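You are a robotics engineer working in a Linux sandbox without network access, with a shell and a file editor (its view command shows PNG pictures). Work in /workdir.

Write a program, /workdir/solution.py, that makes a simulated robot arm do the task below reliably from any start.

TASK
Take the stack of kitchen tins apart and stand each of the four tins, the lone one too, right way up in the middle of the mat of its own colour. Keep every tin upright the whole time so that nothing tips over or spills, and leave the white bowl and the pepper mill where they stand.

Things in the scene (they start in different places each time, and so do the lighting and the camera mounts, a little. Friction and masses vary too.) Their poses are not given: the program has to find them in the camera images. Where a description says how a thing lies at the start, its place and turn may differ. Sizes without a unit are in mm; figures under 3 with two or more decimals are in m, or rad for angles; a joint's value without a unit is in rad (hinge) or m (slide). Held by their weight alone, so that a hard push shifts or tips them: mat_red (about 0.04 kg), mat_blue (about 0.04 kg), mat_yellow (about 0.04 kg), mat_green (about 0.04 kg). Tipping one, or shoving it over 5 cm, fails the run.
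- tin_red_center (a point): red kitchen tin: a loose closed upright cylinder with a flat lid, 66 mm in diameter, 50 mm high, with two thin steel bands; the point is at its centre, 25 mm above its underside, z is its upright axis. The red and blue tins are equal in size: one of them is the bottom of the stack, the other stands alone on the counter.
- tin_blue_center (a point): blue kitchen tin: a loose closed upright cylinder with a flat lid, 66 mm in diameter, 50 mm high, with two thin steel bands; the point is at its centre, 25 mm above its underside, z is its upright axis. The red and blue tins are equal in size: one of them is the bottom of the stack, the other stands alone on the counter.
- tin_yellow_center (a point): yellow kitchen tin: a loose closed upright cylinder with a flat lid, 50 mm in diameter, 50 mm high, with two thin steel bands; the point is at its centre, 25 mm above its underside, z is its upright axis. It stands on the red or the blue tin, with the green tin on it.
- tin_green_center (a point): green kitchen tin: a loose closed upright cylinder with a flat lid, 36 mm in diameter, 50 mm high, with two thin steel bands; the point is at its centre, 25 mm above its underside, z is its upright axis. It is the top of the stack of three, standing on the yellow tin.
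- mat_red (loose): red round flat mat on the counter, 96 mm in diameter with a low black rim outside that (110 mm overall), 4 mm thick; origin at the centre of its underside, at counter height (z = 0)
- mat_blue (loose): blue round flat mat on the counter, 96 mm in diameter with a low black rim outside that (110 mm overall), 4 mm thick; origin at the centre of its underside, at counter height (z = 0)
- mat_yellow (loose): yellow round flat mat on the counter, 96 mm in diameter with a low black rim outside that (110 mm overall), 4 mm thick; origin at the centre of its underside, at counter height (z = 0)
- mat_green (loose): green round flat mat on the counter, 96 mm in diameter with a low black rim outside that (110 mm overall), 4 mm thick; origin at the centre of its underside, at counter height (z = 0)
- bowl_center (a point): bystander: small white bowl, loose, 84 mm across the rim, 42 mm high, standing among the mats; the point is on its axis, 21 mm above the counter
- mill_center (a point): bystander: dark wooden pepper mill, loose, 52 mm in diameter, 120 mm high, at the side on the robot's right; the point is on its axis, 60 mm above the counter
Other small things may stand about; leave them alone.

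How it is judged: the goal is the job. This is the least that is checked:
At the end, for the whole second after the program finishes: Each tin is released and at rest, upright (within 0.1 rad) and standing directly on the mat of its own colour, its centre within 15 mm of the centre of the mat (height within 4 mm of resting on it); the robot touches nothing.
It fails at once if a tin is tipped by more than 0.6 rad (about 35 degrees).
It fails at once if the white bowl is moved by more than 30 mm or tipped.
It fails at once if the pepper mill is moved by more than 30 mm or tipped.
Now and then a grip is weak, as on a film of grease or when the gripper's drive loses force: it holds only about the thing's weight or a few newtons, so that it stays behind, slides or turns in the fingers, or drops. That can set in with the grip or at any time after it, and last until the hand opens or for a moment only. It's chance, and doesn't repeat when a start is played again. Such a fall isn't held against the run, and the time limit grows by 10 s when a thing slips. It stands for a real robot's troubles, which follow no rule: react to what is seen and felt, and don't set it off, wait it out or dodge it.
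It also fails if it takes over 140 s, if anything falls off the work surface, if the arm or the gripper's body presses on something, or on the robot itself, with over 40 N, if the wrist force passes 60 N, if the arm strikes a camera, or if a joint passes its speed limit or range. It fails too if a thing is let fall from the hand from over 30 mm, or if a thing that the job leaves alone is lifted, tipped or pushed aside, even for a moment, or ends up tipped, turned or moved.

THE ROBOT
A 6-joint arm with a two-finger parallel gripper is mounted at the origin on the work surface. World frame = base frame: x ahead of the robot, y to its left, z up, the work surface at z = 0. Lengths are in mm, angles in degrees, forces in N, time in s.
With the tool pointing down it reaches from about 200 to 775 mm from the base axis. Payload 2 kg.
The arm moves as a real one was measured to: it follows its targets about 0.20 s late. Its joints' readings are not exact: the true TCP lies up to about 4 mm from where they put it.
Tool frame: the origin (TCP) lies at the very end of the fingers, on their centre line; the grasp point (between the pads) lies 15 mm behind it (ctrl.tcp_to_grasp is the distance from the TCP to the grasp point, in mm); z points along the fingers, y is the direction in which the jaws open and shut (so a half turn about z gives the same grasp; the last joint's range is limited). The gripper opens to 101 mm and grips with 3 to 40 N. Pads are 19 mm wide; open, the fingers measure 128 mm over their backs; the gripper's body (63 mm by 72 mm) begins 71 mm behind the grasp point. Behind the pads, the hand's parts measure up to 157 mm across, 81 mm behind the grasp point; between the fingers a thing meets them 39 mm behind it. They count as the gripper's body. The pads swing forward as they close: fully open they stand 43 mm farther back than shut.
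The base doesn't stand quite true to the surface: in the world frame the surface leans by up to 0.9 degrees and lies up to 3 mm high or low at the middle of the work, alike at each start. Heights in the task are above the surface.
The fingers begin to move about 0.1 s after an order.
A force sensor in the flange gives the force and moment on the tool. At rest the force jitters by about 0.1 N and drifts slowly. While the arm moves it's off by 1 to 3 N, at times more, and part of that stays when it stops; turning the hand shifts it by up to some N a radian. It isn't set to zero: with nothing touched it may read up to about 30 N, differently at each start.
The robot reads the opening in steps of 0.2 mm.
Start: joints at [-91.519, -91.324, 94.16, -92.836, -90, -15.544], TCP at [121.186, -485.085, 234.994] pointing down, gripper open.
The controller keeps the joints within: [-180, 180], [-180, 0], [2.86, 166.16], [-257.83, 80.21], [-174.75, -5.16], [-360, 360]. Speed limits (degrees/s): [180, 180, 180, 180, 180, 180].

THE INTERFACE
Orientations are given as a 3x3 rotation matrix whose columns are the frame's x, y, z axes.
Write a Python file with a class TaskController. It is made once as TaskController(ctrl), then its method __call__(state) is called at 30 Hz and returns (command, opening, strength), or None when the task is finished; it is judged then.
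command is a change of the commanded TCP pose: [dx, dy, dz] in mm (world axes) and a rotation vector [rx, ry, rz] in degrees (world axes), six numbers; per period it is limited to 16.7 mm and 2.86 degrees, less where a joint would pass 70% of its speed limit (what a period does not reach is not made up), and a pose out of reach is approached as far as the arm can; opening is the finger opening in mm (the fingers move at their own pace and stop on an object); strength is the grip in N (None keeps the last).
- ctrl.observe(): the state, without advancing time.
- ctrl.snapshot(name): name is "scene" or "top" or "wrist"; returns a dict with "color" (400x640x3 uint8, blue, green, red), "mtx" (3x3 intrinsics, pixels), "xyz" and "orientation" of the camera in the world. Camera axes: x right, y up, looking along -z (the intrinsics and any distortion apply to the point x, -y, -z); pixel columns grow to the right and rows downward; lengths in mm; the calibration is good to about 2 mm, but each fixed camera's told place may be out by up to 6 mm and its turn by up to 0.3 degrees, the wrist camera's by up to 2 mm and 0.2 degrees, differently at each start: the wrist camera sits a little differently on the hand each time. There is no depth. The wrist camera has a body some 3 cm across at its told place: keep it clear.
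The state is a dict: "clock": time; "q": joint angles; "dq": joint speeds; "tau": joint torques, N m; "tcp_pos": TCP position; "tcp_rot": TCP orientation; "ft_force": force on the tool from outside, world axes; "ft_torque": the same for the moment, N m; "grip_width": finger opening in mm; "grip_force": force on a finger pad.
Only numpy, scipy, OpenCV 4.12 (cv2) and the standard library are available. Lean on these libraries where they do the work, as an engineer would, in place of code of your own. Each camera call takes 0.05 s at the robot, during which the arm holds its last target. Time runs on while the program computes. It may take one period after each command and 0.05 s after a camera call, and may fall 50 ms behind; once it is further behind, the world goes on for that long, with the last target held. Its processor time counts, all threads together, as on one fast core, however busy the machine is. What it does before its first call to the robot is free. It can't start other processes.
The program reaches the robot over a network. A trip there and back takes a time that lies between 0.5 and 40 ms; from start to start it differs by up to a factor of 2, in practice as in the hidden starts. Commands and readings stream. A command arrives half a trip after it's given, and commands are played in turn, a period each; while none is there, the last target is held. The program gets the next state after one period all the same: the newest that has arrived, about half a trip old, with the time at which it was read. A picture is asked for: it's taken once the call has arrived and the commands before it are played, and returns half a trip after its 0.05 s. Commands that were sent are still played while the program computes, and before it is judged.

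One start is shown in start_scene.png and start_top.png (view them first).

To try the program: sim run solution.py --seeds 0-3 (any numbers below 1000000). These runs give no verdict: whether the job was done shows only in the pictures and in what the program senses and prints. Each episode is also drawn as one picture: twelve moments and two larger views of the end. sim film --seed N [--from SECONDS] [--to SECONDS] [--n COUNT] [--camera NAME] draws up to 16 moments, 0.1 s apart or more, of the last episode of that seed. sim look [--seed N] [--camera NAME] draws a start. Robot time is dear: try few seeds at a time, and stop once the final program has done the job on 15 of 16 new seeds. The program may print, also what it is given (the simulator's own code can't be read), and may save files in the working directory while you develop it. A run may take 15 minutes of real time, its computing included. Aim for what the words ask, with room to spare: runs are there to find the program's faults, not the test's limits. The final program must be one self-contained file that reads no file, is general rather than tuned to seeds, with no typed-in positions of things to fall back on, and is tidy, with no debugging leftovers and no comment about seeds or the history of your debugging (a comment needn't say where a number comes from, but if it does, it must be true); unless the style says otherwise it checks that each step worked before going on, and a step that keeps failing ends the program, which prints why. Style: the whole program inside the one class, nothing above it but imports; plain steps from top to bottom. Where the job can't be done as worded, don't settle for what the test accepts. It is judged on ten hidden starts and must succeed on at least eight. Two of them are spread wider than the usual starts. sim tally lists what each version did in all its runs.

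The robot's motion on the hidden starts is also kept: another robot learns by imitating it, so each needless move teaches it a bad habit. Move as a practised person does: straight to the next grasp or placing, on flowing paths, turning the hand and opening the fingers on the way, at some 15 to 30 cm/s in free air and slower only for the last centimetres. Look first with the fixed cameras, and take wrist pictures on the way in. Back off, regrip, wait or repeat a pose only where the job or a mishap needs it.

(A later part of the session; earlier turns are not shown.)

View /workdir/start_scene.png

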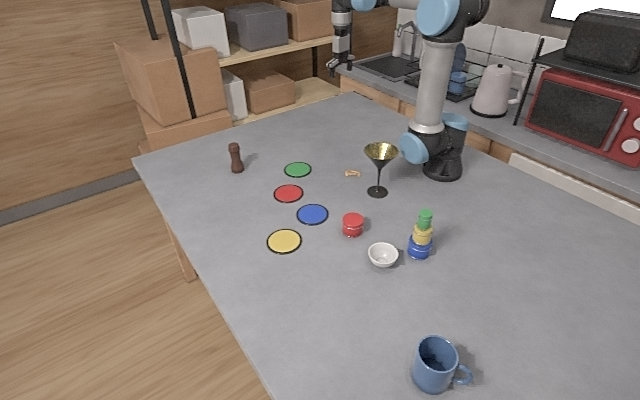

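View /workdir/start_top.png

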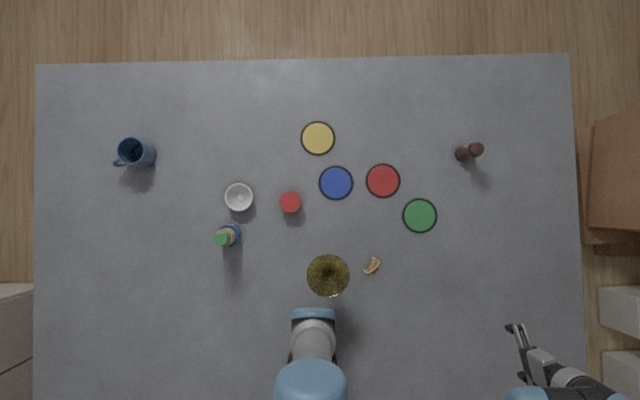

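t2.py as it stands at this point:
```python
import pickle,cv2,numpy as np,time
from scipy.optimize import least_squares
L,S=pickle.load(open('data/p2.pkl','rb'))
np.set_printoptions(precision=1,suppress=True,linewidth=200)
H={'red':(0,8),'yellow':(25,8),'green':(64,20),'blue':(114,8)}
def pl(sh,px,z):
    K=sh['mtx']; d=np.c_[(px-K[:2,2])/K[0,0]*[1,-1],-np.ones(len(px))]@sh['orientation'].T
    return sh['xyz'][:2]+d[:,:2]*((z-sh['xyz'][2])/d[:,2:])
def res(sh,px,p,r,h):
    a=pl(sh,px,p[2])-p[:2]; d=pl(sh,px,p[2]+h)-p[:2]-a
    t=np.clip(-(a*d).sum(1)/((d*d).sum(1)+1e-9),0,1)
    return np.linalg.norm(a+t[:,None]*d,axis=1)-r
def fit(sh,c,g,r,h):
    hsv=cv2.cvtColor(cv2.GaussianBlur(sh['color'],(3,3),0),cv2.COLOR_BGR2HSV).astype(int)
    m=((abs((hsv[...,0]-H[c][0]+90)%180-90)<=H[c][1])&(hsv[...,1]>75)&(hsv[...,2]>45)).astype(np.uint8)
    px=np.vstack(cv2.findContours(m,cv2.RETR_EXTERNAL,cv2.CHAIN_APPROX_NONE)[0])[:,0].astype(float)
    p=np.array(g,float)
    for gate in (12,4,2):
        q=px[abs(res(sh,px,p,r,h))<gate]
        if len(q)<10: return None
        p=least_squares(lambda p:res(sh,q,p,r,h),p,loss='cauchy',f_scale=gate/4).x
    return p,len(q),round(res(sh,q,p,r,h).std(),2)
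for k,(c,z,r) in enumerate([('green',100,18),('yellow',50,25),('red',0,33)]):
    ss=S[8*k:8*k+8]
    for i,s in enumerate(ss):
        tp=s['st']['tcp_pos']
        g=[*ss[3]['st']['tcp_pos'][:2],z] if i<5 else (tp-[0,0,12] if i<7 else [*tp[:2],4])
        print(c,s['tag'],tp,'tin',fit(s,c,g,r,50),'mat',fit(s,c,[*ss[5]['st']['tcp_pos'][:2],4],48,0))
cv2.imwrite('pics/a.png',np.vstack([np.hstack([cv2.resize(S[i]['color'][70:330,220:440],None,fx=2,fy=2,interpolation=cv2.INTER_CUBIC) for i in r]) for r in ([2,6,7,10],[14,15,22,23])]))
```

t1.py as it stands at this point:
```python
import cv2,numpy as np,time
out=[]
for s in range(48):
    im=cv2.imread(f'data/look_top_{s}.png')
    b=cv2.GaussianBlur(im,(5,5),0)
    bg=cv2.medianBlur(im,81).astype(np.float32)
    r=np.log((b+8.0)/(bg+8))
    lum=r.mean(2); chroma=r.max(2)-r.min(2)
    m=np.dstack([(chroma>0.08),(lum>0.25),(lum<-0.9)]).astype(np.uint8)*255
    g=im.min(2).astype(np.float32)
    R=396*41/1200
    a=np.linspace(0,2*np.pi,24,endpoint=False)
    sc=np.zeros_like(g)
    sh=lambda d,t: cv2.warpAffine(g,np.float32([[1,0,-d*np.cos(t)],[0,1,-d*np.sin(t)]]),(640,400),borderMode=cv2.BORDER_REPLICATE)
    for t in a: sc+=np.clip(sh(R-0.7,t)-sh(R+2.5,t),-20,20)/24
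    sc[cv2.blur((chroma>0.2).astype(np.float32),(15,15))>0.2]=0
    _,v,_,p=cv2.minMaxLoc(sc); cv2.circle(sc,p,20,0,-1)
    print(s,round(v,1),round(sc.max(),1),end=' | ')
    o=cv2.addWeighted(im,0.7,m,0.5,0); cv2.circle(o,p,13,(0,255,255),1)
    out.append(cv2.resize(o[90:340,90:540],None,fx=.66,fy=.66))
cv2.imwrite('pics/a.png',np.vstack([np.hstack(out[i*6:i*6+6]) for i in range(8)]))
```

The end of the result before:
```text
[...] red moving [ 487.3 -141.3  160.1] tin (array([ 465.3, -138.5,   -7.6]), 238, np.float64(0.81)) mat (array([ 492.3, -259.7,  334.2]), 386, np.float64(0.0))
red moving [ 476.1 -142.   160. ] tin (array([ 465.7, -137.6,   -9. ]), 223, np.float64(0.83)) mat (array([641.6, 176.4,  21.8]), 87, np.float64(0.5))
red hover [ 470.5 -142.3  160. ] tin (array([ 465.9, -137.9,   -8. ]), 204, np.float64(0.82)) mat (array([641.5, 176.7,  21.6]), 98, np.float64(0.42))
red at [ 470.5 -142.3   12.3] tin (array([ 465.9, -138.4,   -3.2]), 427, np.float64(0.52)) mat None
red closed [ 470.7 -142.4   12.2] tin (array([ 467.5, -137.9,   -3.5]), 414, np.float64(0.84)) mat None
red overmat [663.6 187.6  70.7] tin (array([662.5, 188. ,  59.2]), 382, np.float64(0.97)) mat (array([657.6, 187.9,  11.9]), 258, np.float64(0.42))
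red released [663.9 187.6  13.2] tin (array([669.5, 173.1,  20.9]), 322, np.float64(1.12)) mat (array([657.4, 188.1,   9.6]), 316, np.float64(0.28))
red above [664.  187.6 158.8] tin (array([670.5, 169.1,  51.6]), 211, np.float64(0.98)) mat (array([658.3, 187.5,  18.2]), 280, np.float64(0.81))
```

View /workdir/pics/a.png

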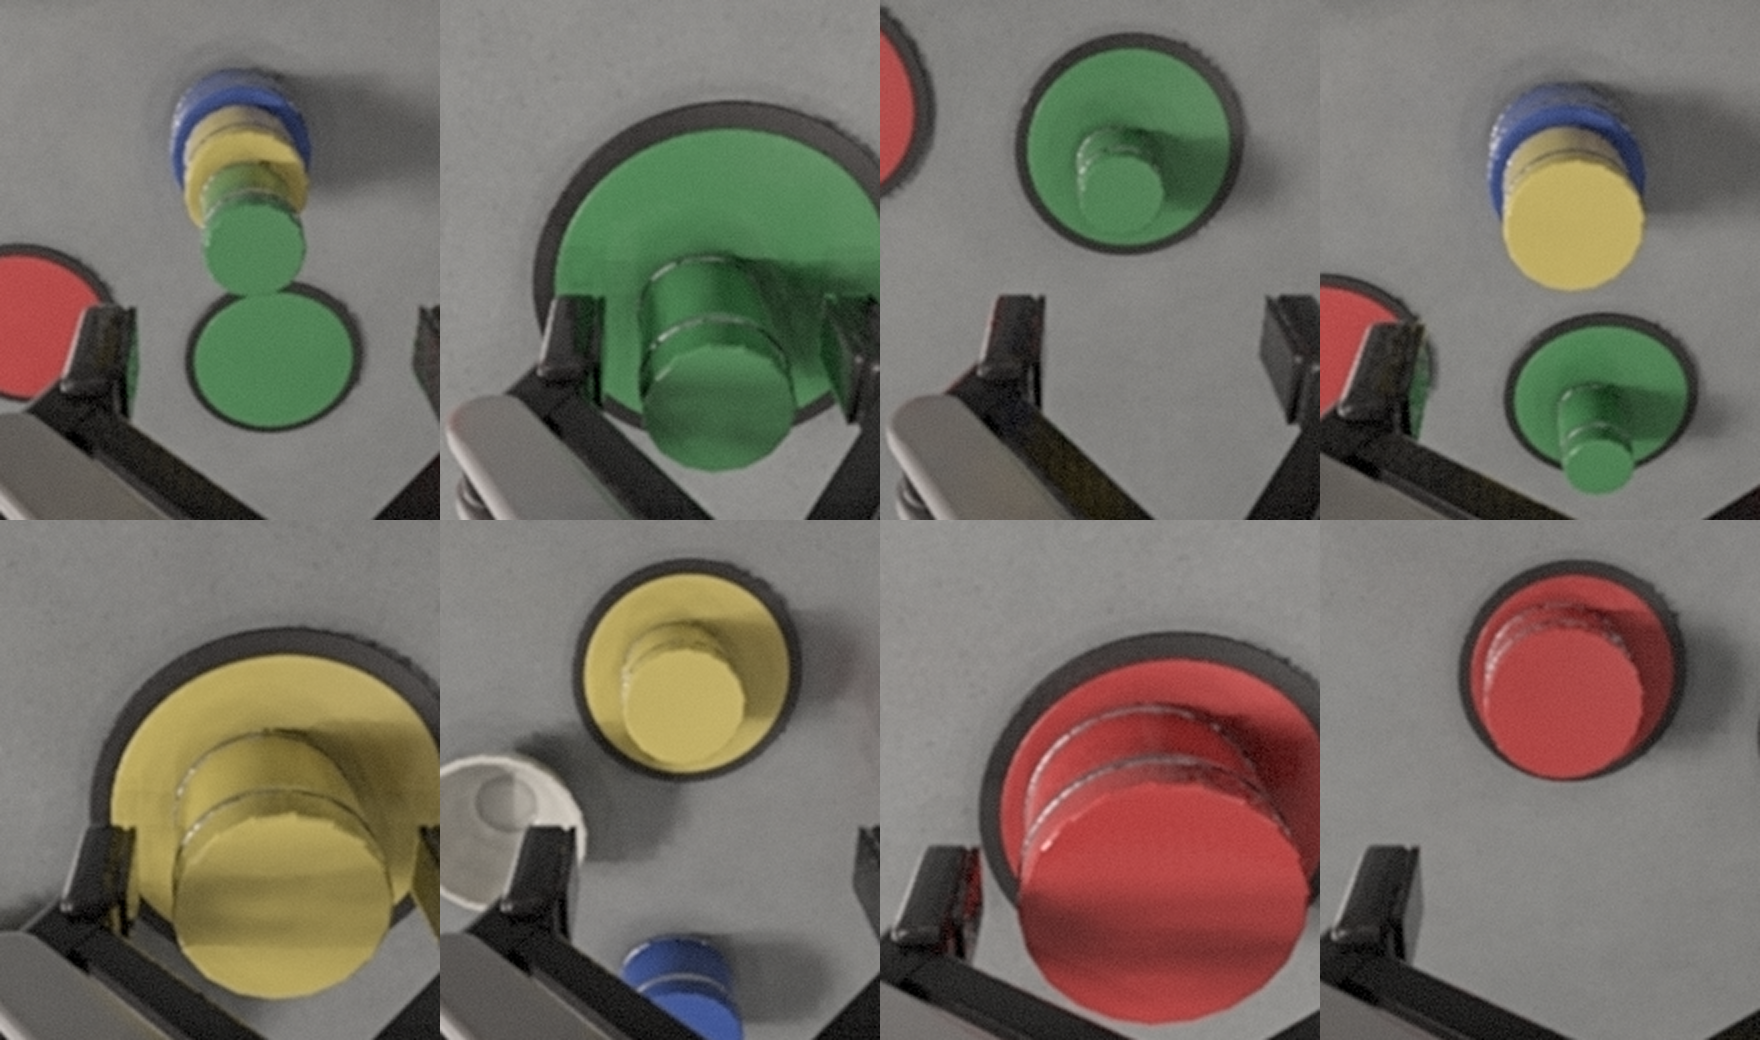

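```bash
cd /workdir; cat > solution.py <<'E'
import cv2
import numpy as np
from scipy import ndimage
from scipy.spatial import ConvexHull
from scipy.spatial.distance import cdist


class TaskController:
    """Unstacks the kitchen tins and stands each on the mat of its own colour.

    The hand always points down, so a pose is (x, y, z, yaw). The steps are
    generators that yield one command per period. Units: mm, degrees, N, s.
    """

    # The things
    TIN_RADIUS = {"green": 18.0, "yellow": 25.0, "red": 33.0, "blue": 33.0}
    TIN_HEIGHT = 50.0
    MAT_RADIUS, MAT_RIM_RADIUS, MAT_HEIGHT = 48.0, 55.0, 4.0
    BOWL_RADIUS, BOWL_HEIGHT = 42.0, 42.0
    MILL_RADIUS, MILL_HEIGHT = 26.0, 120.0
    TALLEST_THING = 230.0

    # Seeing
    HUES = {"red": (0, 8), "yellow": (25, 9), "green": (64, 22), "blue": (114, 8)}  # middle, half width
    MIN_LID_SCORE, MIN_MAT_SCORE = 0.3, 0.2

    # Moving
    RATE = 30
    REACH = (270.0, 750.0)
    TRAVEL_SPEED, RISE_SPEED, DESCENT_SPEED, TOUCH_SPEED = 270.0, 190.0, 130.0, 10.0
    TURN_SPEED = 70.0
    SMOOTHING, BLEND = 17, 9  # periods to round a corner, and to blend in a correction
    SIDE_GAP, TOP_GAP = 25.0, 35.0
    PICK_HOVER, PLACE_HOVER = 50.0, 60.0

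    # Gripping
    GRIP_FORCE = 18.0
    GRIP_HEIGHT = 11.0  # TCP above the tin's underside
    PICK_SLACK, RELEASE_SLACK = 24.0, 16.0  # opening beyond the tin's diameter
    MAX_SLIDE = 30.0
    TOUCH_FORCE, BUMP_FORCE = 3.5, 10.0
    ATTEMPTS = 4

    class Failure(Exception):
        """The job cannot go on."""

    class Mishap(Exception):
        """A step went wrong, and the tin has to be found and picked again."""

    def __init__(self, ctrl):
        self.ctrl = ctrl
        self.tins = {}  # colour -> x, y and height of the underside above the counter
        self.mats = {}  # colour -> x, y
        self.bystanders = np.empty((0, 4))  # upright columns: x, y, radius, top
        self.middle = np.zeros(2)
        self.slope = np.zeros(2)
        self.slope_cov = np.eye(2) * 0.01 ** 2
        self.aligned = False
        self.state = self.pose = self.opening = None
        self.step = np.zeros(4)
        self.steps = self.run()

    def __call__(self, state):
        self.state = state
        return next(self.steps, None)

    # ------------------------------------------------------------------ the job

    def run(self):
        self.pose = self.measured_pose()
        self.opening = self.state["grip_width"]
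        try:
            for colour in self.survey():
                yield from self.move_tin(colour)
            yield from self.rise(self.TIN_HEIGHT + self.TOP_GAP)
            print("Done: every tin stands on its mat.")
        except self.Failure as why:
            print(f"Stopped: {why}.")

    def survey(self):
        """Finds everything with the fixed cameras; returns the order for the tins."""
        top, scene = self.ctrl.snapshot("top"), self.ctrl.snapshot("scene")
        for colour in self.HUES:
            self.mats[colour], score = self.scan(top, colour, self.MAT_RADIUS, self.MAT_HEIGHT)
            if score < self.MIN_MAT_SCORE:
                raise self.Failure(f"the {colour} mat is not to be seen")
        self.middle = np.mean(list(self.mats.values()), axis=0)

        stack, score = self.scan(top, "green", self.TIN_RADIUS["green"], 3 * self.TIN_HEIGHT)
        lids = {c: self.scan(top, c, self.TIN_RADIUS[c], self.TIN_HEIGHT) for c in ("red", "blue")}
        bottom, lone = sorted(lids, key=lambda c: lids[c][1])
        if min(score, lids[lone][1]) < self.MIN_LID_SCORE:
            raise self.Failure("the stack or the lone tin is not to be seen")
        stacked = ["green", "yellow", bottom]
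        for level, colour in enumerate(reversed(stacked)):
            self.tins[colour] = np.r_[stack, level * self.TIN_HEIGHT]
        self.tins[lone] = np.r_[lids[lone][0], 0.0]
        self.bystanders = self.find_bystanders(top, scene)

        def empty_travel(order):
            starts = [self.pose[:2]] + [self.mats[c] for c in order]
            return sum(np.linalg.norm(self.tins[c][:2] - xy) for c, xy in zip(order, starts))

        return min((stacked[:i] + [lone] + stacked[i:] for i in range(4)), key=empty_travel)

    def move_tin(self, colour):
        for _ in range(self.ATTEMPTS):
            try:
                yield from self.reach_for(colour)
                seat = yield from self.grip(colour)
                yield from self.carry_to_mat(colour, seat)
                yield from self.release(colour)
                return
            except self.Mishap as why:
                print(f"The {colour} tin {why}.")
                yield from self.find_again(colour)
        raise self.Failure(f"the {colour} tin is not on its mat after {self.ATTEMPTS} attempts")

    def reach_for(self, colour):
        """Brings the open fingers round the tin, aimed by a wrist picture on the way in."""
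        xy, underside = self.tins[colour][:2].copy(), self.underside(colour)
        opening = 2 * self.TIN_RADIUS[colour] + self.PICK_SLACK
        hand = self.hand_shape(opening)
        closing_hand = np.vstack([hand, self.hand_shape(2 * self.TIN_RADIUS[colour])])
        goal = self.roomy_pose(xy, underside + self.GRIP_HEIGHT, closing_hand, self.obstacles(colour))
        hover = underside + self.TIN_HEIGHT + self.PICK_HOVER - self.tip_setback(opening)
        opening_hand = np.vstack([hand, self.hand_shape(self.opening)])
        path, leave, arrive = self.plan(goal, hover, opening_hand, self.obstacles())

        yield from self.follow(path[:leave])
        self.opening = opening
        yield from self.follow(path[leave:arrive])
        seen, score = self.find_lid(self.ctrl.snapshot("wrist"), colour, xy, underside, 25)
        if score < self.MIN_LID_SCORE:
            raise self.Mishap("is not where it was expected")
        self.note_tin(colour, seen)

        free_force = self.state["ft_force"][2]
        for pose in self.corrected(path[arrive:], np.r_[seen - xy, 0, 0]):
            if self.state["ft_force"][2] - free_force > self.BUMP_FORCE:
                yield self.command(self.measured_pose())
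                yield from self.rise(self.TOP_GAP)
                raise self.Mishap("could not be reached, as the hand met something")
            yield self.command(pose)

    def grip(self, colour):
        """Closes on the tin; returns where its lid sits in the hand."""
        diameter = 2 * self.TIN_RADIUS[colour]
        self.opening = diameter - 15
        yield from self.wait(1.0, lambda: self.state["grip_width"] < diameter + 2
                             and self.state["grip_force"] > 0.7 * self.GRIP_FORCE)
        if abs(self.state["grip_width"] - diameter) > 4:
            raise self.Mishap("was not gripped squarely")
        return self.lid_in_hand(self.ctrl.snapshot("wrist"), colour)

    def carry_to_mat(self, colour, seat):
        """Carries the tin over, aims at the mat on the way in, and lowers it until it touches."""
        radius, mat = self.TIN_RADIUS[colour], self.mats[colour]
        trip = mat - self.tins[colour][:2]
        touch = self.pose[2] - self.tins[colour][2] + self.MAT_HEIGHT + self.slope @ trip
        doubt = 4 + 2 * np.sqrt(trip @ self.slope_cov @ trip)
        lowest = touch - doubt - 4
        hand = np.vstack([self.hand_shape(2 * radius), self.hand_shape(2 * radius + self.RELEASE_SLACK),
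                          [0, 0, radius, -self.GRIP_HEIGHT]])
        obstacles = self.obstacles(colour)
        goal = self.roomy_pose(mat, touch, hand, obstacles) + [0, 0, doubt, 0]
        path, _, arrive = self.plan(goal, touch + self.PLACE_HOVER, hand, obstacles,
                                    creep=goal[2] - lowest + self.MAX_SLIDE)

        for pose in path[:arrive]:
            self.check_held(colour)
            yield self.command(pose)
        shot = self.ctrl.snapshot("wrist")
        seen, score = self.find_disc(shot, colour, self.MAT_RADIUS, self.counter(mat) + self.MAT_HEIGHT,
                                     mat, 15, 0.7, plain=False)
        if score >= self.MIN_MAT_SCORE:
            self.mats[colour] = seen
        seated = np.linalg.norm(self.lid_in_hand(shot, colour) - seat) < 1.5
        if not seated:
            print(f"The {colour} tin may have slid in the fingers: feeling for the mat from higher up.")

        forces = [self.state["ft_force"][2]] * 12
        shift = np.r_[self.mats[colour] - mat, 0 if seated else self.MAX_SLIDE, 0]
        for pose in self.corrected(path[arrive:], shift):
            self.check_held(colour)
            forces.append(self.state["ft_force"][2])
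            height = self.state["tcp_pos"][2]
            limit = self.TOUCH_FORCE if height < goal[2] + shift[2] else self.BUMP_FORCE
            if forces[-1] - np.median(forces[-12:-2]) > limit:
                if seated and abs(height - touch) < doubt:
                    self.learn_slope(trip, height - touch)
                break
            if pose[2] < lowest:
                print(f"The {colour} tin is down at its mat, but no touch was felt.")
                break
            yield self.command(pose)

    def release(self, colour):
        """Stops pressing, lets go, and checks that the tin stands in the middle of its mat."""
        self.opening = 2 * self.TIN_RADIUS[colour] + self.RELEASE_SLACK
        yield self.command(np.r_[self.pose[:2], self.state["tcp_pos"][2] + 0.5, self.pose[3]])
        if not (yield from self.wait(1.5, lambda: self.state["grip_width"] > self.opening - 8)):
            raise self.Failure("the gripper does not open")
        mat = self.mats[colour]
        self.tins[colour] = np.r_[mat, self.MAT_HEIGHT]
        seen, score = self.find_lid(self.ctrl.snapshot("wrist"), colour, mat, self.underside(colour), 25)
        if score < self.MIN_LID_SCORE or np.linalg.norm(seen - mat) > 8:
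            raise self.Mishap("does not stand in the middle of its mat")

    def check_held(self, colour):
        if self.state["grip_width"] < 2 * self.TIN_RADIUS[colour] - 6:
            raise self.Mishap("slipped out of the fingers")

    def find_again(self, colour):
        """Stops and looks for the tin: from where the hand is, and failing that from higher up."""
        spot = self.state["tcp_pos"][:2].copy()
        yield from self.brake()
        self.opening = 2 * self.TIN_RADIUS[colour] + self.PICK_SLACK
        yield from self.wait(0.5)
        self.pose = self.measured_pose()
        if self.search(self.ctrl.snapshot("wrist"), colour, spot):
            return
        view = np.r_[spot, self.TALLEST_THING, self.pose[3]]
        yield from self.follow(self.plan(view, view[2], self.hand_shape(self.opening), self.obstacles())[0])
        yield from self.wait(0.2)
        if not self.search(self.ctrl.snapshot("wrist"), colour, spot, 250):
            raise self.Failure(f"the {colour} tin is not to be seen standing upright")

    def search(self, shot, colour, spot, span=130):
        """Looks round a spot for the tin, on the counter, a mat or another tin, and notes its place."""
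        supports = [(spot, 0.0, span)] + [(tin[:2], tin[2] + self.TIN_HEIGHT, self.TIN_RADIUS[c])
                                          for c, tin in self.tins.items() if c != colour]
        finds = [(*self.find_lid(shot, colour, xy, self.counter(xy) + level, reach), level)
                 for xy, level, reach in supports]
        seen, score, level = max(finds, key=lambda find: find[1])
        if score < self.MIN_LID_SCORE:
            return False
        if cdist([seen], list(self.mats.values())).min() < self.MAT_RIM_RADIUS:
            level = max(level, self.MAT_HEIGHT)
        self.tins[colour] = np.r_[seen, level]
        return True

    # ------------------------------------------------------- what is known so far

    def note_tin(self, colour, xy):
        """Notes a tin's place. The first one also gives the top camera's offset, common to all things."""
        if not self.aligned:
            offset = xy - self.tins[colour][:2]
            for place in (*self.tins.values(), *self.mats.values(), *self.bystanders):
                place[:2] += offset
            self.aligned = True
        self.tins[colour][:2] = xy

    def learn_slope(self, trip, surprise):
        """Kalman update of the counter's lean from the height at which a tin touched down."""
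        gain = self.slope_cov @ trip / (trip @ self.slope_cov @ trip + 1.0)
        self.slope += gain * surprise
        self.slope_cov -= np.outer(gain, trip @ self.slope_cov)

    def counter(self, xy):
        return self.slope @ (xy - self.middle)

    def underside(self, colour):
        return self.counter(self.tins[colour][:2]) + self.tins[colour][2]

    def obstacles(self, without=None):
        tins = [[x, y, self.TIN_RADIUS[c], level + self.TIN_HEIGHT]
                for c, (x, y, level) in self.tins.items() if c != without]
        return np.vstack([self.bystanders, tins])

    # ----------------------------------------------------------------- planning

    @staticmethod
    def tip_setback(opening):
        """How far behind the TCP the fingertips stand, modelled as a swing on an arc."""
        return 55 - np.sqrt(55 ** 2 - (opening / 2 + 3.2) ** 2)

    def hand_shape(self, opening):
        """The hand as upright columns: tool x, tool y, radius, underside above the TCP."""
        half, tip = opening / 2, self.tip_setback(opening)
        parts = [[0, 0, 20, 54], [0, 0, 48, 86], [60, 0, 25, 150], [95, 0, 25, 150]]  # palm, body, camera
        for side in (-1, 1):
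            parts += [[0, side * (half + 5), 12, tip], [0, side * (half + 14), 20, tip + 30]]
        return np.array(parts)

    @staticmethod
    def gaps(poses, hand, obstacles):
        """Sideways gaps, indexed by pose, hand part and obstacle."""
        turn = np.exp(1j * np.radians(poses[:, 3:]))
        parts = (poses[:, :1] + 1j * poses[:, 1:2] + turn * (hand[:, 0] - 1j * hand[:, 1])).ravel()
        distance = cdist(np.c_[parts.real, parts.imag], obstacles[:, :2])
        return distance.reshape(len(poses), len(hand), -1) - hand[:, 2:3] - obstacles[:, 2]

    def roomy_pose(self, xy, z, hand, obstacles):
        """The pose at a place that leaves room round the hand for the least turning."""
        turns = np.arange(-180.0, 181.0, 7.5)
        turns = turns[np.abs(self.state["q"][5] - turns) < 220]
        poses = np.c_[np.tile([*xy, z], (len(turns), 1)), self.pose[3] + turns]
        level_with = z + hand[:, 3:] < obstacles[:, 3] + 15
        room = np.where(level_with, self.gaps(poses, hand, obstacles), np.inf).min(axis=(1, 2))
        return poses[np.argmin(np.abs(turns) + np.maximum(self.SIDE_GAP - room, 0) ** 2)]

    def crossing(self, goal, hover, bow, hand, obstacles):
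        """Waypoints from above the hand to above the goal: bowed sideways, and taut over what is below."""
        share = np.linspace(0, 1, 31)
        line = goal - self.pose
        poses = self.pose + np.outer(share, line)
        poses[:, :2] += np.outer(4 * share * (1 - share), bow * np.array([-line[1], line[0]]))
        clear = obstacles[:, 3] + self.TOP_GAP - hand[:, 3:]
        heights = np.where(self.gaps(poses, hand, obstacles) < self.SIDE_GAP, clear, 0).max(axis=(1, 2))
        heights[0] = max(heights[0], self.pose[2], self.GRIP_HEIGHT + self.MAT_HEIGHT + self.TOP_GAP)
        heights[-1] = max(heights[-1], hover)
        corners = np.sort(ConvexHull(np.r_[np.c_[share, heights], [[0, -1], [1, -1]]]).vertices)[:-2]
        poses[:, 2] = np.interp(share, share[corners], heights[corners])
        return poses

    def plan(self, goal, hover, hand, obstacles, creep=0.0):
        """One flowing path up, across and down, with the periods at which the crossing begins and ends."""
        def cost(route):
            radii = np.linalg.norm(route[:, :2], axis=1)
            beyond_reach = np.abs(radii - np.clip(radii, *self.REACH)).max()
            return np.linalg.norm(np.diff(route[:, :3], axis=0), axis=1).sum() + route[:, 2].max() + 10 * beyond_reach

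        route = min((np.vstack([self.pose, self.crossing(goal, hover, bow, hand, obstacles),
                                goal, goal - [0, 0, creep, 0]])
                     for bow in (0, 0.1, -0.1, 0.2, -0.2)), key=cost)
        speeds = np.full(len(route) - 1, self.TRAVEL_SPEED)
        speeds[[0, -2, -1]] = self.RISE_SPEED, self.DESCENT_SPEED, self.TOUCH_SPEED
        path, periods = self.timed(route, speeds)
        return path, periods[1], periods[-3] + 3

    def timed(self, route, speeds):
        """A pose for each period along the waypoints, corners rounded, and the period of each waypoint."""
        legs = np.diff(route, axis=0)
        seconds = np.maximum(np.linalg.norm(legs[:, :3], axis=1) / speeds, np.abs(legs[:, 3]) / self.TURN_SPEED)
        half = self.SMOOTHING // 2
        periods = half - 1 + np.r_[0, np.cumsum(seconds * self.RATE + 1e-6)]
        ticks = np.arange(np.ceil(periods[-1]) + half + 1)
        path = np.column_stack([np.interp(ticks, periods, axis) for axis in route.T])
        window = np.hanning(self.SMOOTHING + 2)[1:-1]
        return ndimage.convolve1d(path, window / window.sum(), axis=0, mode="nearest"), periods.astype(int)

    def corrected(self, path, shift):
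        """The rest of a path with a shift blended in."""
        path = np.pad(path, ((0, max(self.BLEND - len(path), 0)), (0, 0)), mode="edge")
        share = np.minimum(np.arange(1, len(path) + 1) / self.BLEND, 1)
        return path + np.outer(share ** 2 * (3 - 2 * share), shift)

    # ------------------------------------------------------------------- moving

    def measured_pose(self):
        rot = self.state["tcp_rot"]
        yaw = np.degrees(np.arctan2(rot[1, 0], rot[0, 0]))
        if self.pose is not None:
            yaw += 360 * round((self.pose[3] - yaw) / 360)
        return np.r_[self.state["tcp_pos"], yaw]

    def command(self, pose):
        self.step, self.pose = pose - self.pose, pose
        return np.r_[self.step[:3], 0, 0, self.step[3]], self.opening, self.GRIP_FORCE

    def follow(self, path):
        for pose in path:
            yield self.command(pose)

    def rise(self, distance):
        route = np.array([self.pose, self.pose + [0, 0, distance, 0]])
        yield from self.follow(self.timed(route, self.RISE_SPEED)[0])

    def brake(self):
        yield from self.follow(self.pose + np.outer(np.cumsum(np.linspace(0.8, 0, 5)), self.step))

    def wait(self, seconds, done=lambda: False):
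        """Holds still until done, or for so long; returns whether done."""
        for _ in range(round(seconds * self.RATE)):
            yield self.command(self.pose)
            if done():
                return True
        return False

    # ------------------------------------------------------------------- seeing

    @staticmethod
    def homography(shot, z):
        """Maps (x, y) on the level plane at height z to pixels."""
        camera = shot["mtx"] @ np.diag([1, -1, -1]) @ shot["orientation"].T
        return np.c_[camera[:, :2], camera @ ([0, 0, z] - shot["xyz"])]

    def to_pixels(self, shot, points, z):
        return cv2.perspectiveTransform(np.array([points], float), self.homography(shot, z))[0]

    def to_plane(self, shot, pixels, z):
        return cv2.perspectiveTransform(np.array([pixels], float), np.linalg.inv(self.homography(shot, z)))[0]

    def silhouette(self, shot, xy, radius, bottom, top):
        """Mask of an upright cylinder."""
        angles = np.linspace(0, 2 * np.pi, 24, endpoint=False)
        ring = xy + radius * np.c_[np.cos(angles), np.sin(angles)]
        pixels = np.vstack([self.to_pixels(shot, ring, z) for z in (bottom, top)])
        mask = np.zeros(shot["color"].shape[:2], np.uint8)
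        return cv2.fillConvexPoly(mask, cv2.convexHull(np.int32(pixels.round())), 1) > 0

    def colour_mask(self, image, colour):
        hue, saturation, value = cv2.split(cv2.cvtColor(image, cv2.COLOR_BGR2HSV))
        if colour == "white":
            return np.float32((saturation < 45) & (value > 70))
        middle, width = self.HUES[colour]
        off_hue = np.abs((np.int16(hue) - middle + 90) % 180 - 90)
        return np.float32((off_hue <= width) & (saturation > 45) & (value > 35))

    def find_disc(self, shot, colour, radius, z, around, span, cell, plain=True):
        """Centre and score (up to 1) of a level disc at height z, up to span from a place.

        The picture is redrawn as a plan view, cell mm to the pixel. A disc scores by its
        colour and the edge along its rim; a plain one loses by the edges within it.
        """
        half, border = int((span + radius) / cell) + 4, int(radius / cell) + 3
        corner = np.asarray(around) - half * cell
        to_world = np.array([[cell, 0, corner[0]], [0, cell, corner[1]], [0, 0, 1]])
        view = cv2.warpPerspective(shot["color"], self.homography(shot, z) @ to_world, (2 * half + 1,) * 2,
                                   flags=cv2.INTER_LINEAR | cv2.WARP_INVERSE_MAP)
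        view = cv2.GaussianBlur(view, (0, 0), 0.8)
        coloured = self.colour_mask(view, colour)

        dx, dy = (cv2.Sobel(view, cv2.CV_32F, *order, scale=1 / 8) for order in ((1, 0), (0, 1)))
        xx, yy, xy = (cv2.transform(product, np.ones((1, 3))) for product in (dx * dx, dy * dy, dx * dy))
        energy = xx + yy + 1e-3
        edges = energy / (energy + 5 ** 2) * cv2.dilate(coloured, np.ones((5, 5)))

        v, u = np.mgrid[-border:border + 1, -border:border + 1]
        outside, angle = np.hypot(u, v) - radius / cell, np.arctan2(v, u)
        ring, face = np.exp(-outside ** 2), outside < -3

        def match(image, weights, factor=1):
            return cv2.matchTemplate(image, np.float32(factor * weights / weights.sum()), cv2.TM_CCORR)

        score = (match(edges * (xx - yy) / energy, ring, np.cos(2 * angle))
                 + match(edges * 2 * xy / energy, ring, np.sin(2 * angle))) * match(coloured, face) ** 2
        if plain:
            score -= match(edges, face)
        _, best, _, (column, row) = cv2.minMaxLoc(score)
        near = np.s_[max(row - 3, 0):row + 4, max(column - 3, 0):column + 4]
        peak = np.add(ndimage.center_of_mass(np.maximum(score[near] - best + 0.1, 0)), [s.start for s in near])
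        return corner + (peak[::-1] + border) * cell, best

    def scan(self, top, colour, radius, z):
        """Looks for a disc anywhere in reach in front of the robot."""
        span = self.REACH[1] / 2
        return max((self.find_disc(top, colour, radius, z, (span, side * span), span, 2.5, colour != "white")
                    for side in (-1, 1)), key=lambda find: find[1])

    def find_lid(self, shot, colour, around, underside, span):
        return self.find_disc(shot, colour, self.TIN_RADIUS[colour], underside + self.TIN_HEIGHT, around, span, 0.7)

    def lid_in_hand(self, shot, colour):
        """Where the held tin's lid is seen from the wrist camera, in camera axes; NaN if it is not seen."""
        hand = shot["xyz"] + shot["orientation"] @ self.tcp_in_camera
        seen, score = self.find_lid(shot, colour, hand[:2], hand[2] - self.GRIP_HEIGHT, 12)
        if score < self.MIN_LID_SCORE:
            return np.full(3, np.nan)
        return shot["orientation"].T @ np.r_[seen - hand[:2], 0]

    @staticmethod
    def foreground(image):
        """Mask of what differs from the bare counter in tint, or is too dark to be a shadow."""
        smooth = cv2.GaussianBlur(image, (5, 5), 0)
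        vivid = cv2.cvtColor(smooth, cv2.COLOR_BGR2HSV)[..., 1] > 45
        bare = smooth.copy()
        bare[vivid] = np.median(smooth[~vivid], axis=0)
        bare = cv2.resize(cv2.medianBlur(bare[::4, ::4].copy(), 21), image.shape[1::-1])
        ratio = np.log((smooth + np.float32(8)) / (bare + np.float32(8))).transpose(2, 0, 1).copy()
        mask = (np.ptp(ratio, axis=0) > 0.09) | (ratio.mean(axis=0) < -0.9)
        return ndimage.binary_opening(mask, np.ones((3, 3)))

    def find_bystanders(self, top, scene):
        """The bowl, the mill and whatever else stands about, as upright columns."""
        bowl, score = self.scan(top, "white", self.BOWL_RADIUS, self.BOWL_HEIGHT)
        if score < self.MIN_MAT_SCORE:
            raise self.Failure("the white bowl is not to be seen")
        columns = [[*bowl, self.BOWL_RADIUS, self.BOWL_HEIGHT]]

        above, aside = self.foreground(top["color"]), self.foreground(scene["color"])
        above &= ~self.silhouette(top, bowl, self.BOWL_RADIUS + 8, 0, self.BOWL_HEIGHT)
        for colour, mat in self.mats.items():
            tin = self.tins[colour]
            above &= ~self.silhouette(top, tin[:2], self.TIN_RADIUS[colour] + 16, tin[2], tin[2] + self.TIN_HEIGHT)
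            above &= ~self.silhouette(top, mat, self.MAT_RIM_RADIUS + 5, 0, self.MAT_HEIGHT)

        count, labels, stats, centres = cv2.connectedComponentsWithStats(np.uint8(above))
        for label in range(1, count):
            xy = self.to_plane(top, [centres[label]], self.MILL_HEIGHT / 2)[0]
            in_work_area = xy[0] > 170 and np.linalg.norm(xy) < self.REACH[1] + 150
            if not in_work_area or not 30 < stats[label, cv2.CC_STAT_AREA] < 5000:
                continue
            blob = labels == label
            mill = self.silhouette(top, xy, self.MILL_RADIUS, 0, self.MILL_HEIGHT)
            if (blob & mill).sum() > 0.6 * (blob | mill).sum():
                columns.append([*xy, self.MILL_RADIUS + 4, self.MILL_HEIGHT])
            else:
                columns.extend(self.carve(top, blob, scene, aside))
        return np.array(columns)

    def carve(self, top, blob, scene, aside):
        """Columns over the space that a blob of the top picture can fill, given the scene picture's mask."""
        pixels = 2 * np.argwhere(blob[::2, ::2])[:, ::-1]
        heights = np.arange(0, self.TALLEST_THING + 1, 10)
        layers = [self.to_plane(top, pixels, z) for z in heights]
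        filled = [ndimage.map_coordinates(aside, self.to_pixels(scene, layer, z).T[::-1], order=0, cval=1)
                  for layer, z in zip(layers, heights)]
        shares = np.mean(filled, axis=1)
        if shares.max() < 0.2:
            filled = np.ones_like(filled)
        highest = np.flatnonzero(shares >= 0.5 * shares.max())[-1]
        tops = {}
        for i in range(highest + 1):
            tops.update({tuple(xy): heights[i] for xy in 12 * np.round(layers[i][filled[i]] / 12)})
        return [[*xy, 4, z] for xy, z in tops.items()]
E
python3 - <<'E'
s=open('solution.py').read()
s=s.replace('''        return self.lid_in_hand(self.ctrl.snapshot("wrist"), colour)
''','''        shot = self.ctrl.snapshot("wrist")
        self.tcp_in_camera = shot["orientation"].T @ (self.state["tcp_pos"] - shot["xyz"])
        return self.lid_in_hand(shot, colour)
''').replace("self.state = self.pose = self.opening = None","self.state = self.pose = self.opening = self.tcp_in_camera = None")
open('solution.py','w').write(s)
E
cat > t3.py <<'E'
import pickle,glob,cv2,numpy as np,time,sys
from solution import TaskController as T
cv2.setNumThreads(1)
np.set_printoptions(precision=1,suppress=True,linewidth=200)
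L,S=pickle.load(open('data/p2.pkl','rb'))
t=T(None)
for k,(c,z,r) in enumerate([('green',100,18),('yellow',50,25),('red',0,33)]):
    ss=S[8*k:8*k+8]
    for i,s in enumerate(ss):
        tp=s['st']['tcp_pos']
        g=[*ss[3]['st']['tcp_pos'][:2],z] if i<5 else (tp-[0,0,12] if i<6 else [*tp[:2],4])
        t0=time.process_time();a=t.find_lid(s,c,g[:2],g[2],25);t0=time.process_time()-t0
        w=t.find_lid(s,c,g[:2],g[2],130)
        b=t.find_disc(s,c,48,4,ss[5]['st']['tcp_pos'][:2],15,.7,False)
        print(c,s['tag'],tp,'tin',a[0],round(a[1],2),w[0],'mat',b[0],round(b[1],2),round(t0,3))
P=[pickle.load(open(f,'rb')) for f in sorted(glob.glob('data/probe_*.pkl'))]
class C:
    def snapshot(_,n): return dict(P[seed==1][n],color=cv2.imread(f'data/look_{n}_{seed}.png'))
class D(T):
    def scan(s,*a):
        r=T.scan(s,*a); s.sc.append(round(r[1],2)); return r
out=[]
for seed in range(48):
    t=D(C()); t.sc=[]; t.pose=np.array([121,-485,235,-76.]); t0=time.process_time()
    try:o=t.survey()
    except T.Failure as e:o=e
    print(seed,t.sc,o,len(t.bystanders),'mill',(t.bystanders[:,2]==30).sum(),round(time.process_time()-t0,2))
    sh=C().snapshot('top'); im=sh['color']
    for x,y,r,z in ([*t.obstacles()] if t.tins else [])+[[*m,48,4] for m in t.mats.values()]:
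        p=t.to_pixels(sh,[[x,y]],z)[0]; cv2.circle(im,tuple(np.int32(p.round()).tolist()),int(r*396/(1240-z)),(255,255-z,z),1)
    out.append(cv2.resize(im[90:340,90:540],None,fx=.66,fy=.66))
cv2.imwrite('pics/a.png',np.vstack([np.hstack(out[i*6:i*6+6]) for i in range(8)]))
E
OPENBLAS_NUM_THREADS=1 python3 t3.py
```

View /workdir/pics/a.png

```text
green moving [510.1 -21.5 204.8] tin [589.3  21.4] 0.0 [522.4  59.8] mat [499.7 182.3] 0.23 0.005
green moving [546.4  23.7 201.6] tin [561.4  52.7] 0.36 [561.4  52.7] mat [501.9 181.8] 0.82 0.002
green hover [564.3  45.8 200. ] tin [562.4  51.5] 0.42 [562.4  51.5] mat [502.6 181.3] 0.86 0.002
green at [564.4  45.9 112.2] tin [561.8  52.3] 0.31 [561.8  52.3] mat [502.3 180.2] 0.44 0.002
green closed [564.6  45.9 112.2] tin [561.8  52.3] 0.22 [561.8  52.3] mat [510.6 166.8] 0.1 0.002
green overmat [511.3 181.5  71. ] tin [508.8 187.6] 0.26 [508.8 187.6] mat [506.1 181.8] 0.56 0.002
green released [511.4 181.5  11.6] tin [511.1 186.7] 0.29 [511.1 186.7] mat [505.9 181.5] 0.54 0.002
green above [511.5 181.5 158.7] tin [511.1 188.6] 0.35 [511.1 188.6] mat [506.3 182.2] 0.91 0.002
yellow moving [557.9  62.8 160. ] tin [563.7  47.9] 0.8 [563.7  47.9] mat [ 590.6 -148.8] 0.0 0.005
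yellow moving [562.2  51.5 160. ] tin [563.4  47.9] 0.78 [563.4  47.9] mat [ 590.6 -148.8] 0.0 0.005
yellow hover [564.4  45.9 160. ] tin [563.1  48. ] 0.78 [563.1  48. ] mat [ 590.6 -148.8] 0.0 0.005
yellow at [564.4  45.9  62.2] tin [562.8  47.7] 0.54 [562.8  47.7] mat [ 590.6 -148.8] 0.0 0.005
yellow closed [564.6  45.9  62.2] tin [563.2  47.9] 0.47 [563.2  47.9] mat [ 590.6 -148.8] 0.0 0.005
yellow overmat [ 605.6 -133.8   70.9] tin [ 604.2 -132. ] 0.45 [ 604.2 -132. ] mat [ 600.4 -131. ] 0.59 0.005
yellow released [ 605.8 -133.9   16.4] tin [ 604.8 -130.5] 0.5 [ 604.8 -130.5] mat [ 600.  -131.1] 0.58 0.005
yellow above [ 605.9 -133.9  158.8] tin [ 605.8 -131.3] 0.64 [ 605.8 -131.3] mat [ 600.5 -130.1] 0.93 0.005
red moving [ 487.3 -141.3  160.1] tin [ 468.1 -141. ] 0.67 [ 468.1 -141. ] mat [653.8 201.6] 0.02 0.006
red moving [ 476.1 -142.   160. ] tin [ 468.  -140.7] 0.66 [ 468.  -140.7] mat [653.8 201.5] 0.06 0.006
red hover [ 470.5 -142.3  160. ] tin [ 468.  -140.6] 0.67 [ 468.  -140.6] mat [653.7 201.5] 0.09 0.006
red at [ 470.5 -142.3   12.3] tin [ 467.6 -140.9] 0.63 [ 467.6 -140.9] mat [648.5 172.5] 0.0 0.006
red closed [ 470.7 -142.4   12.2] tin [ 469.4 -141.1] 0.42 [ 469.4 -141.1] mat [648.5 172.5] 0.0 0.006
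red overmat [663.6 187.6  70.7] tin [662.7 188.5] 0.42 [662.7 188.5] mat [656.1 190.3] 0.54 0.006
red released [663.9 187.6  13.2] tin [663.5 189.1] 0.57 [663.5 189.1] mat [655.8 190.1] 0.61 0.006
red above [664.  187.6 158.8] tin [663.9 190.4] 0.71 [663.9 190.4] mat [656.1 191.3] 0.77 0.006
0 [0.78, 0.81, 0.77, 0.75, 0.35, 0.55, 0.28, 0.84] ['red', 'green', 'yellow', 'blue'] 255 mill 1 0.2
1 [0.78, 0.87, 0.82, 0.78, 0.21, 0.3, 0.55] the stack or the lone tin is not to be seen 0 mill 0 0.14
2 [0.56, 0.81, 0.73, 0.71, 0.19, 0.29, 0.44] the stack or the lone tin is not to be seen 0 mill 0 0.14
3 [0.72, 0.82, 0.77, 0.67, 0.23, 0.49, 0.28] the stack or the lone tin is not to be seen 0 mill 0 0.14
4 [0.71, 0.8, 0.72, 0.7, 0.23, 0.31, 0.56] the stack or the lone tin is not to be seen 0 mill 0 0.15
5 [0.78, 0.84, 0.79, 0.69, 0.26, 0.33, 0.53] the stack or the lone tin is not to be seen 0 mill 0 0.15
6 [0.74, 0.82, 0.75, 0.69, 0.23, 0.54, 0.49] the stack or the lone tin is not to be seen 0 mill 0 0.15
7 [0.76, 0.88, 0.83, 0.71, 0.33, 0.32, 0.51, 0.84] ['green', 'yellow', 'red', 'blue'] 323 mill 1 0.21
8 [0.74, 0.86, 0.76, 0.67, 0.21, 0.31, 0.43] the stack or the lone tin is not to be seen 0 mill 0 0.15
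9 [0.69, 0.82, 0.76, 0.71, 0.21, 0.3, 0.5] the stack or the lone tin is not to be seen 0 mill 0 0.15
10 [0.7, 0.83, 0.69, 0.69, 0.29, 0.52, 0.42] the stack or the lone tin is not to be seen 0 mill 0 0.15
11 [0.7, 0.8, 0.73, 0.72, 0.33, 0.3, 0.49, 0.84] ['green', 'yellow', 'blue', 'red'] 225 mill 1 0.21
12 [0.71, 0.84, 0.77, 0.72, 0.27, 0.3, 0.45] the stack or the lone tin is not to be seen 0 mill 0 0.15
13 [0.74, 0.84, 0.73, 0.7, 0.28, 0.52, 0.29] the stack or the lone tin is not to be seen 0 mill 0 0.14
14 [0.74, 0.85, 0.82, 0.74, 0.25, 0.53, 0.31] the stack or the lone tin is not to be seen 0 mill 0 0.14
15 [0.7, 0.82, 0.7, 0.71, 0.2, 0.31, 0.51] the stack or the lone tin is not to be seen 0 mill 0 0.14
16 [0.7, 0.81, 0.73, 0.73, 0.37, 0.31, 0.46, 0.84] ['green', 'yellow', 'blue', 'red'] 128 mill 2 0.2
17 [0.73, 0.85, 0.79, 0.68, 0.26, 0.54, 0.48] the stack or the lone tin is not to be seen 0 mill 0 0.15
18 [0.76, 0.83, 0.78, 0.69, 0.21, 0.45, 0.34] the stack or the lone tin is not to be seen 0 mill 0 0.15
19 [0.73, 0.83, 0.71, 0.69, 0.27, 0.48, 0.3] the stack or the lone tin is not to be seen 0 mill 0 0.15
20 [0.71, 0.71, 0.76, 0.68, 0.28, 0.3, 0.54] the stack or the lone tin is not to be seen 0 mill 0 0.15
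21 [0.74, 0.85, 0.71, 0.69, 0.37, 0.28, 0.53, 0.84] ['blue', 'green', 'yellow', 'red'] 190 mill 2 0.2
22 [0.8, 0.86, 0.83, 0.77, 0.22, 0.3, 0.55] the stack or the lone tin is not to be seen 0 mill 0 0.15
23 [0.7, 0.81, 0.7, 0.69, 0.32, 0.46, 0.32, 0.9] ['red', 'green', 'yellow', 'blue'] 246 mill 1 0.21
24 [0.74, 0.85, 0.8, 0.72, 0.46, 0.51, 0.31, 0.94] ['red', 'green', 'yellow', 'blue'] 199 mill 2 0.21
25 [0.73, 0.82, 0.71, 0.66, 0.26, 0.32, 0.4] the stack or the lone tin is not to be seen 0 mill 0 0.15
26 [0.7, 0.83, 0.73, 0.66, 0.21, 0.52, 0.27] the stack or the lone tin is not to be seen 0 mill 0 0.15
27 [0.74, 0.84, 0.71, 0.7, 0.31, 0.53, 0.43, 0.91] ['green', 'red', 'yellow', 'blue'] 135 mill 1 0.2
28 [0.73, 0.83, 0.75, 0.69, 0.2, 0.34, 0.46] the stack or the lone tin is not to be seen 0 mill 0 0.15
29 [0.76, 0.86, 0.77, 0.65, 0.34, 0.6, 0.29, 0.82] ['red', 'green', 'yellow', 'blue'] 101 mill 1 0.21
30 [0.77, 0.87, 0.69, 0.7, 0.41, 0.47, 0.28, 0.91] ['green', 'red', 'yellow', 'blue'] 235 mill 1 0.21
31 [0.69, 0.8, 0.7, 0.69, 0.27, 0.45, 0.31] the stack or the lone tin is not to be seen 0 mill 0 0.15
32 [0.75, 0.86, 0.77, 0.7, 0.35, 0.6, 0.31, 0.9] ['green', 'yellow', 'blue', 'red'] 59 mill 2 0.2
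33 [0.77, 0.87, 0.84, 0.79, 0.27, 0.31, 0.57] the stack or the lone tin is not to be seen 0 mill 0 0.15
34 [0.71, 0.82, 0.72, 0.68, 0.23, 0.53, 0.3] the stack or the lone tin is not to be seen 0 mill 0 0.15
35 [0.76, 0.88, 0.78, 0.76, 0.34, 0.52, 0.33, 0.89] ['green', 'yellow', 'blue', 'red'] 193 mill 1 0.2
36 [0.78, 0.85, 0.83, 0.77, 0.21, 0.54, 0.31] the stack or the lone tin is not to be seen 0 mill 0 0.15
37 [0.78, 0.86, 0.81, 0.73, 0.34, 0.57, 0.33, 0.9] ['green', 'yellow', 'red', 'blue'] 273 mill 1 0.21
38 [0.71, 0.86, 0.74, 0.72, 0.21, 0.56, 0.3] the stack or the lone tin is not to be seen 0 mill 0 0.15
39 [0.7, 0.83, 0.72, 0.69, 0.21, 0.31, 0.51] the stack or the lone tin is not to be seen 0 mill 0 0.14
40 [0.71, 0.84, 0.67, 0.7, 0.3, 0.55, 0.51] the stack or the lone tin is not to be seen 0 mill 0 0.14
41 [0.73, 0.87, 0.77, 0.75, 0.24, 0.29, 0.59] the stack or the lone tin is not to be seen 0 mill 0 0.14
42 [0.76, 0.87, 0.78, 0.7, 0.36, 0.29, 0.54, 0.83] ['green', 'yellow', 'blue', 'red'] 147 mill 0 0.21
43 [0.78, 0.86, 0.84, 0.79, 0.24, 0.59, 0.31] the stack or the lone tin is not to be seen 0 mill 0 0.15
44 [0.72, 0.84, 0.71, 0.7, 0.35, 0.3, 0.34, 0.88] ['blue', 'green', 'yellow', 'red'] 78 mill 1 0.2
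45 [0.75, 0.86, 0.8, 0.72, 0.27, 0.54, 0.29] the stack or the lone tin is not to be seen 0 mill 0 0.15
46 [0.71, 0.82, 0.74, 0.72, 0.35, 0.31, 0.46, 0.86] ['blue', 'green', 'yellow', 'red'] 60 mill 2 0.2
47 [0.73, 0.87, 0.81, 0.77, 0.2, 0.31, 0.56] the stack or the lone tin is not to be seen 0 mill 0 0.15
```

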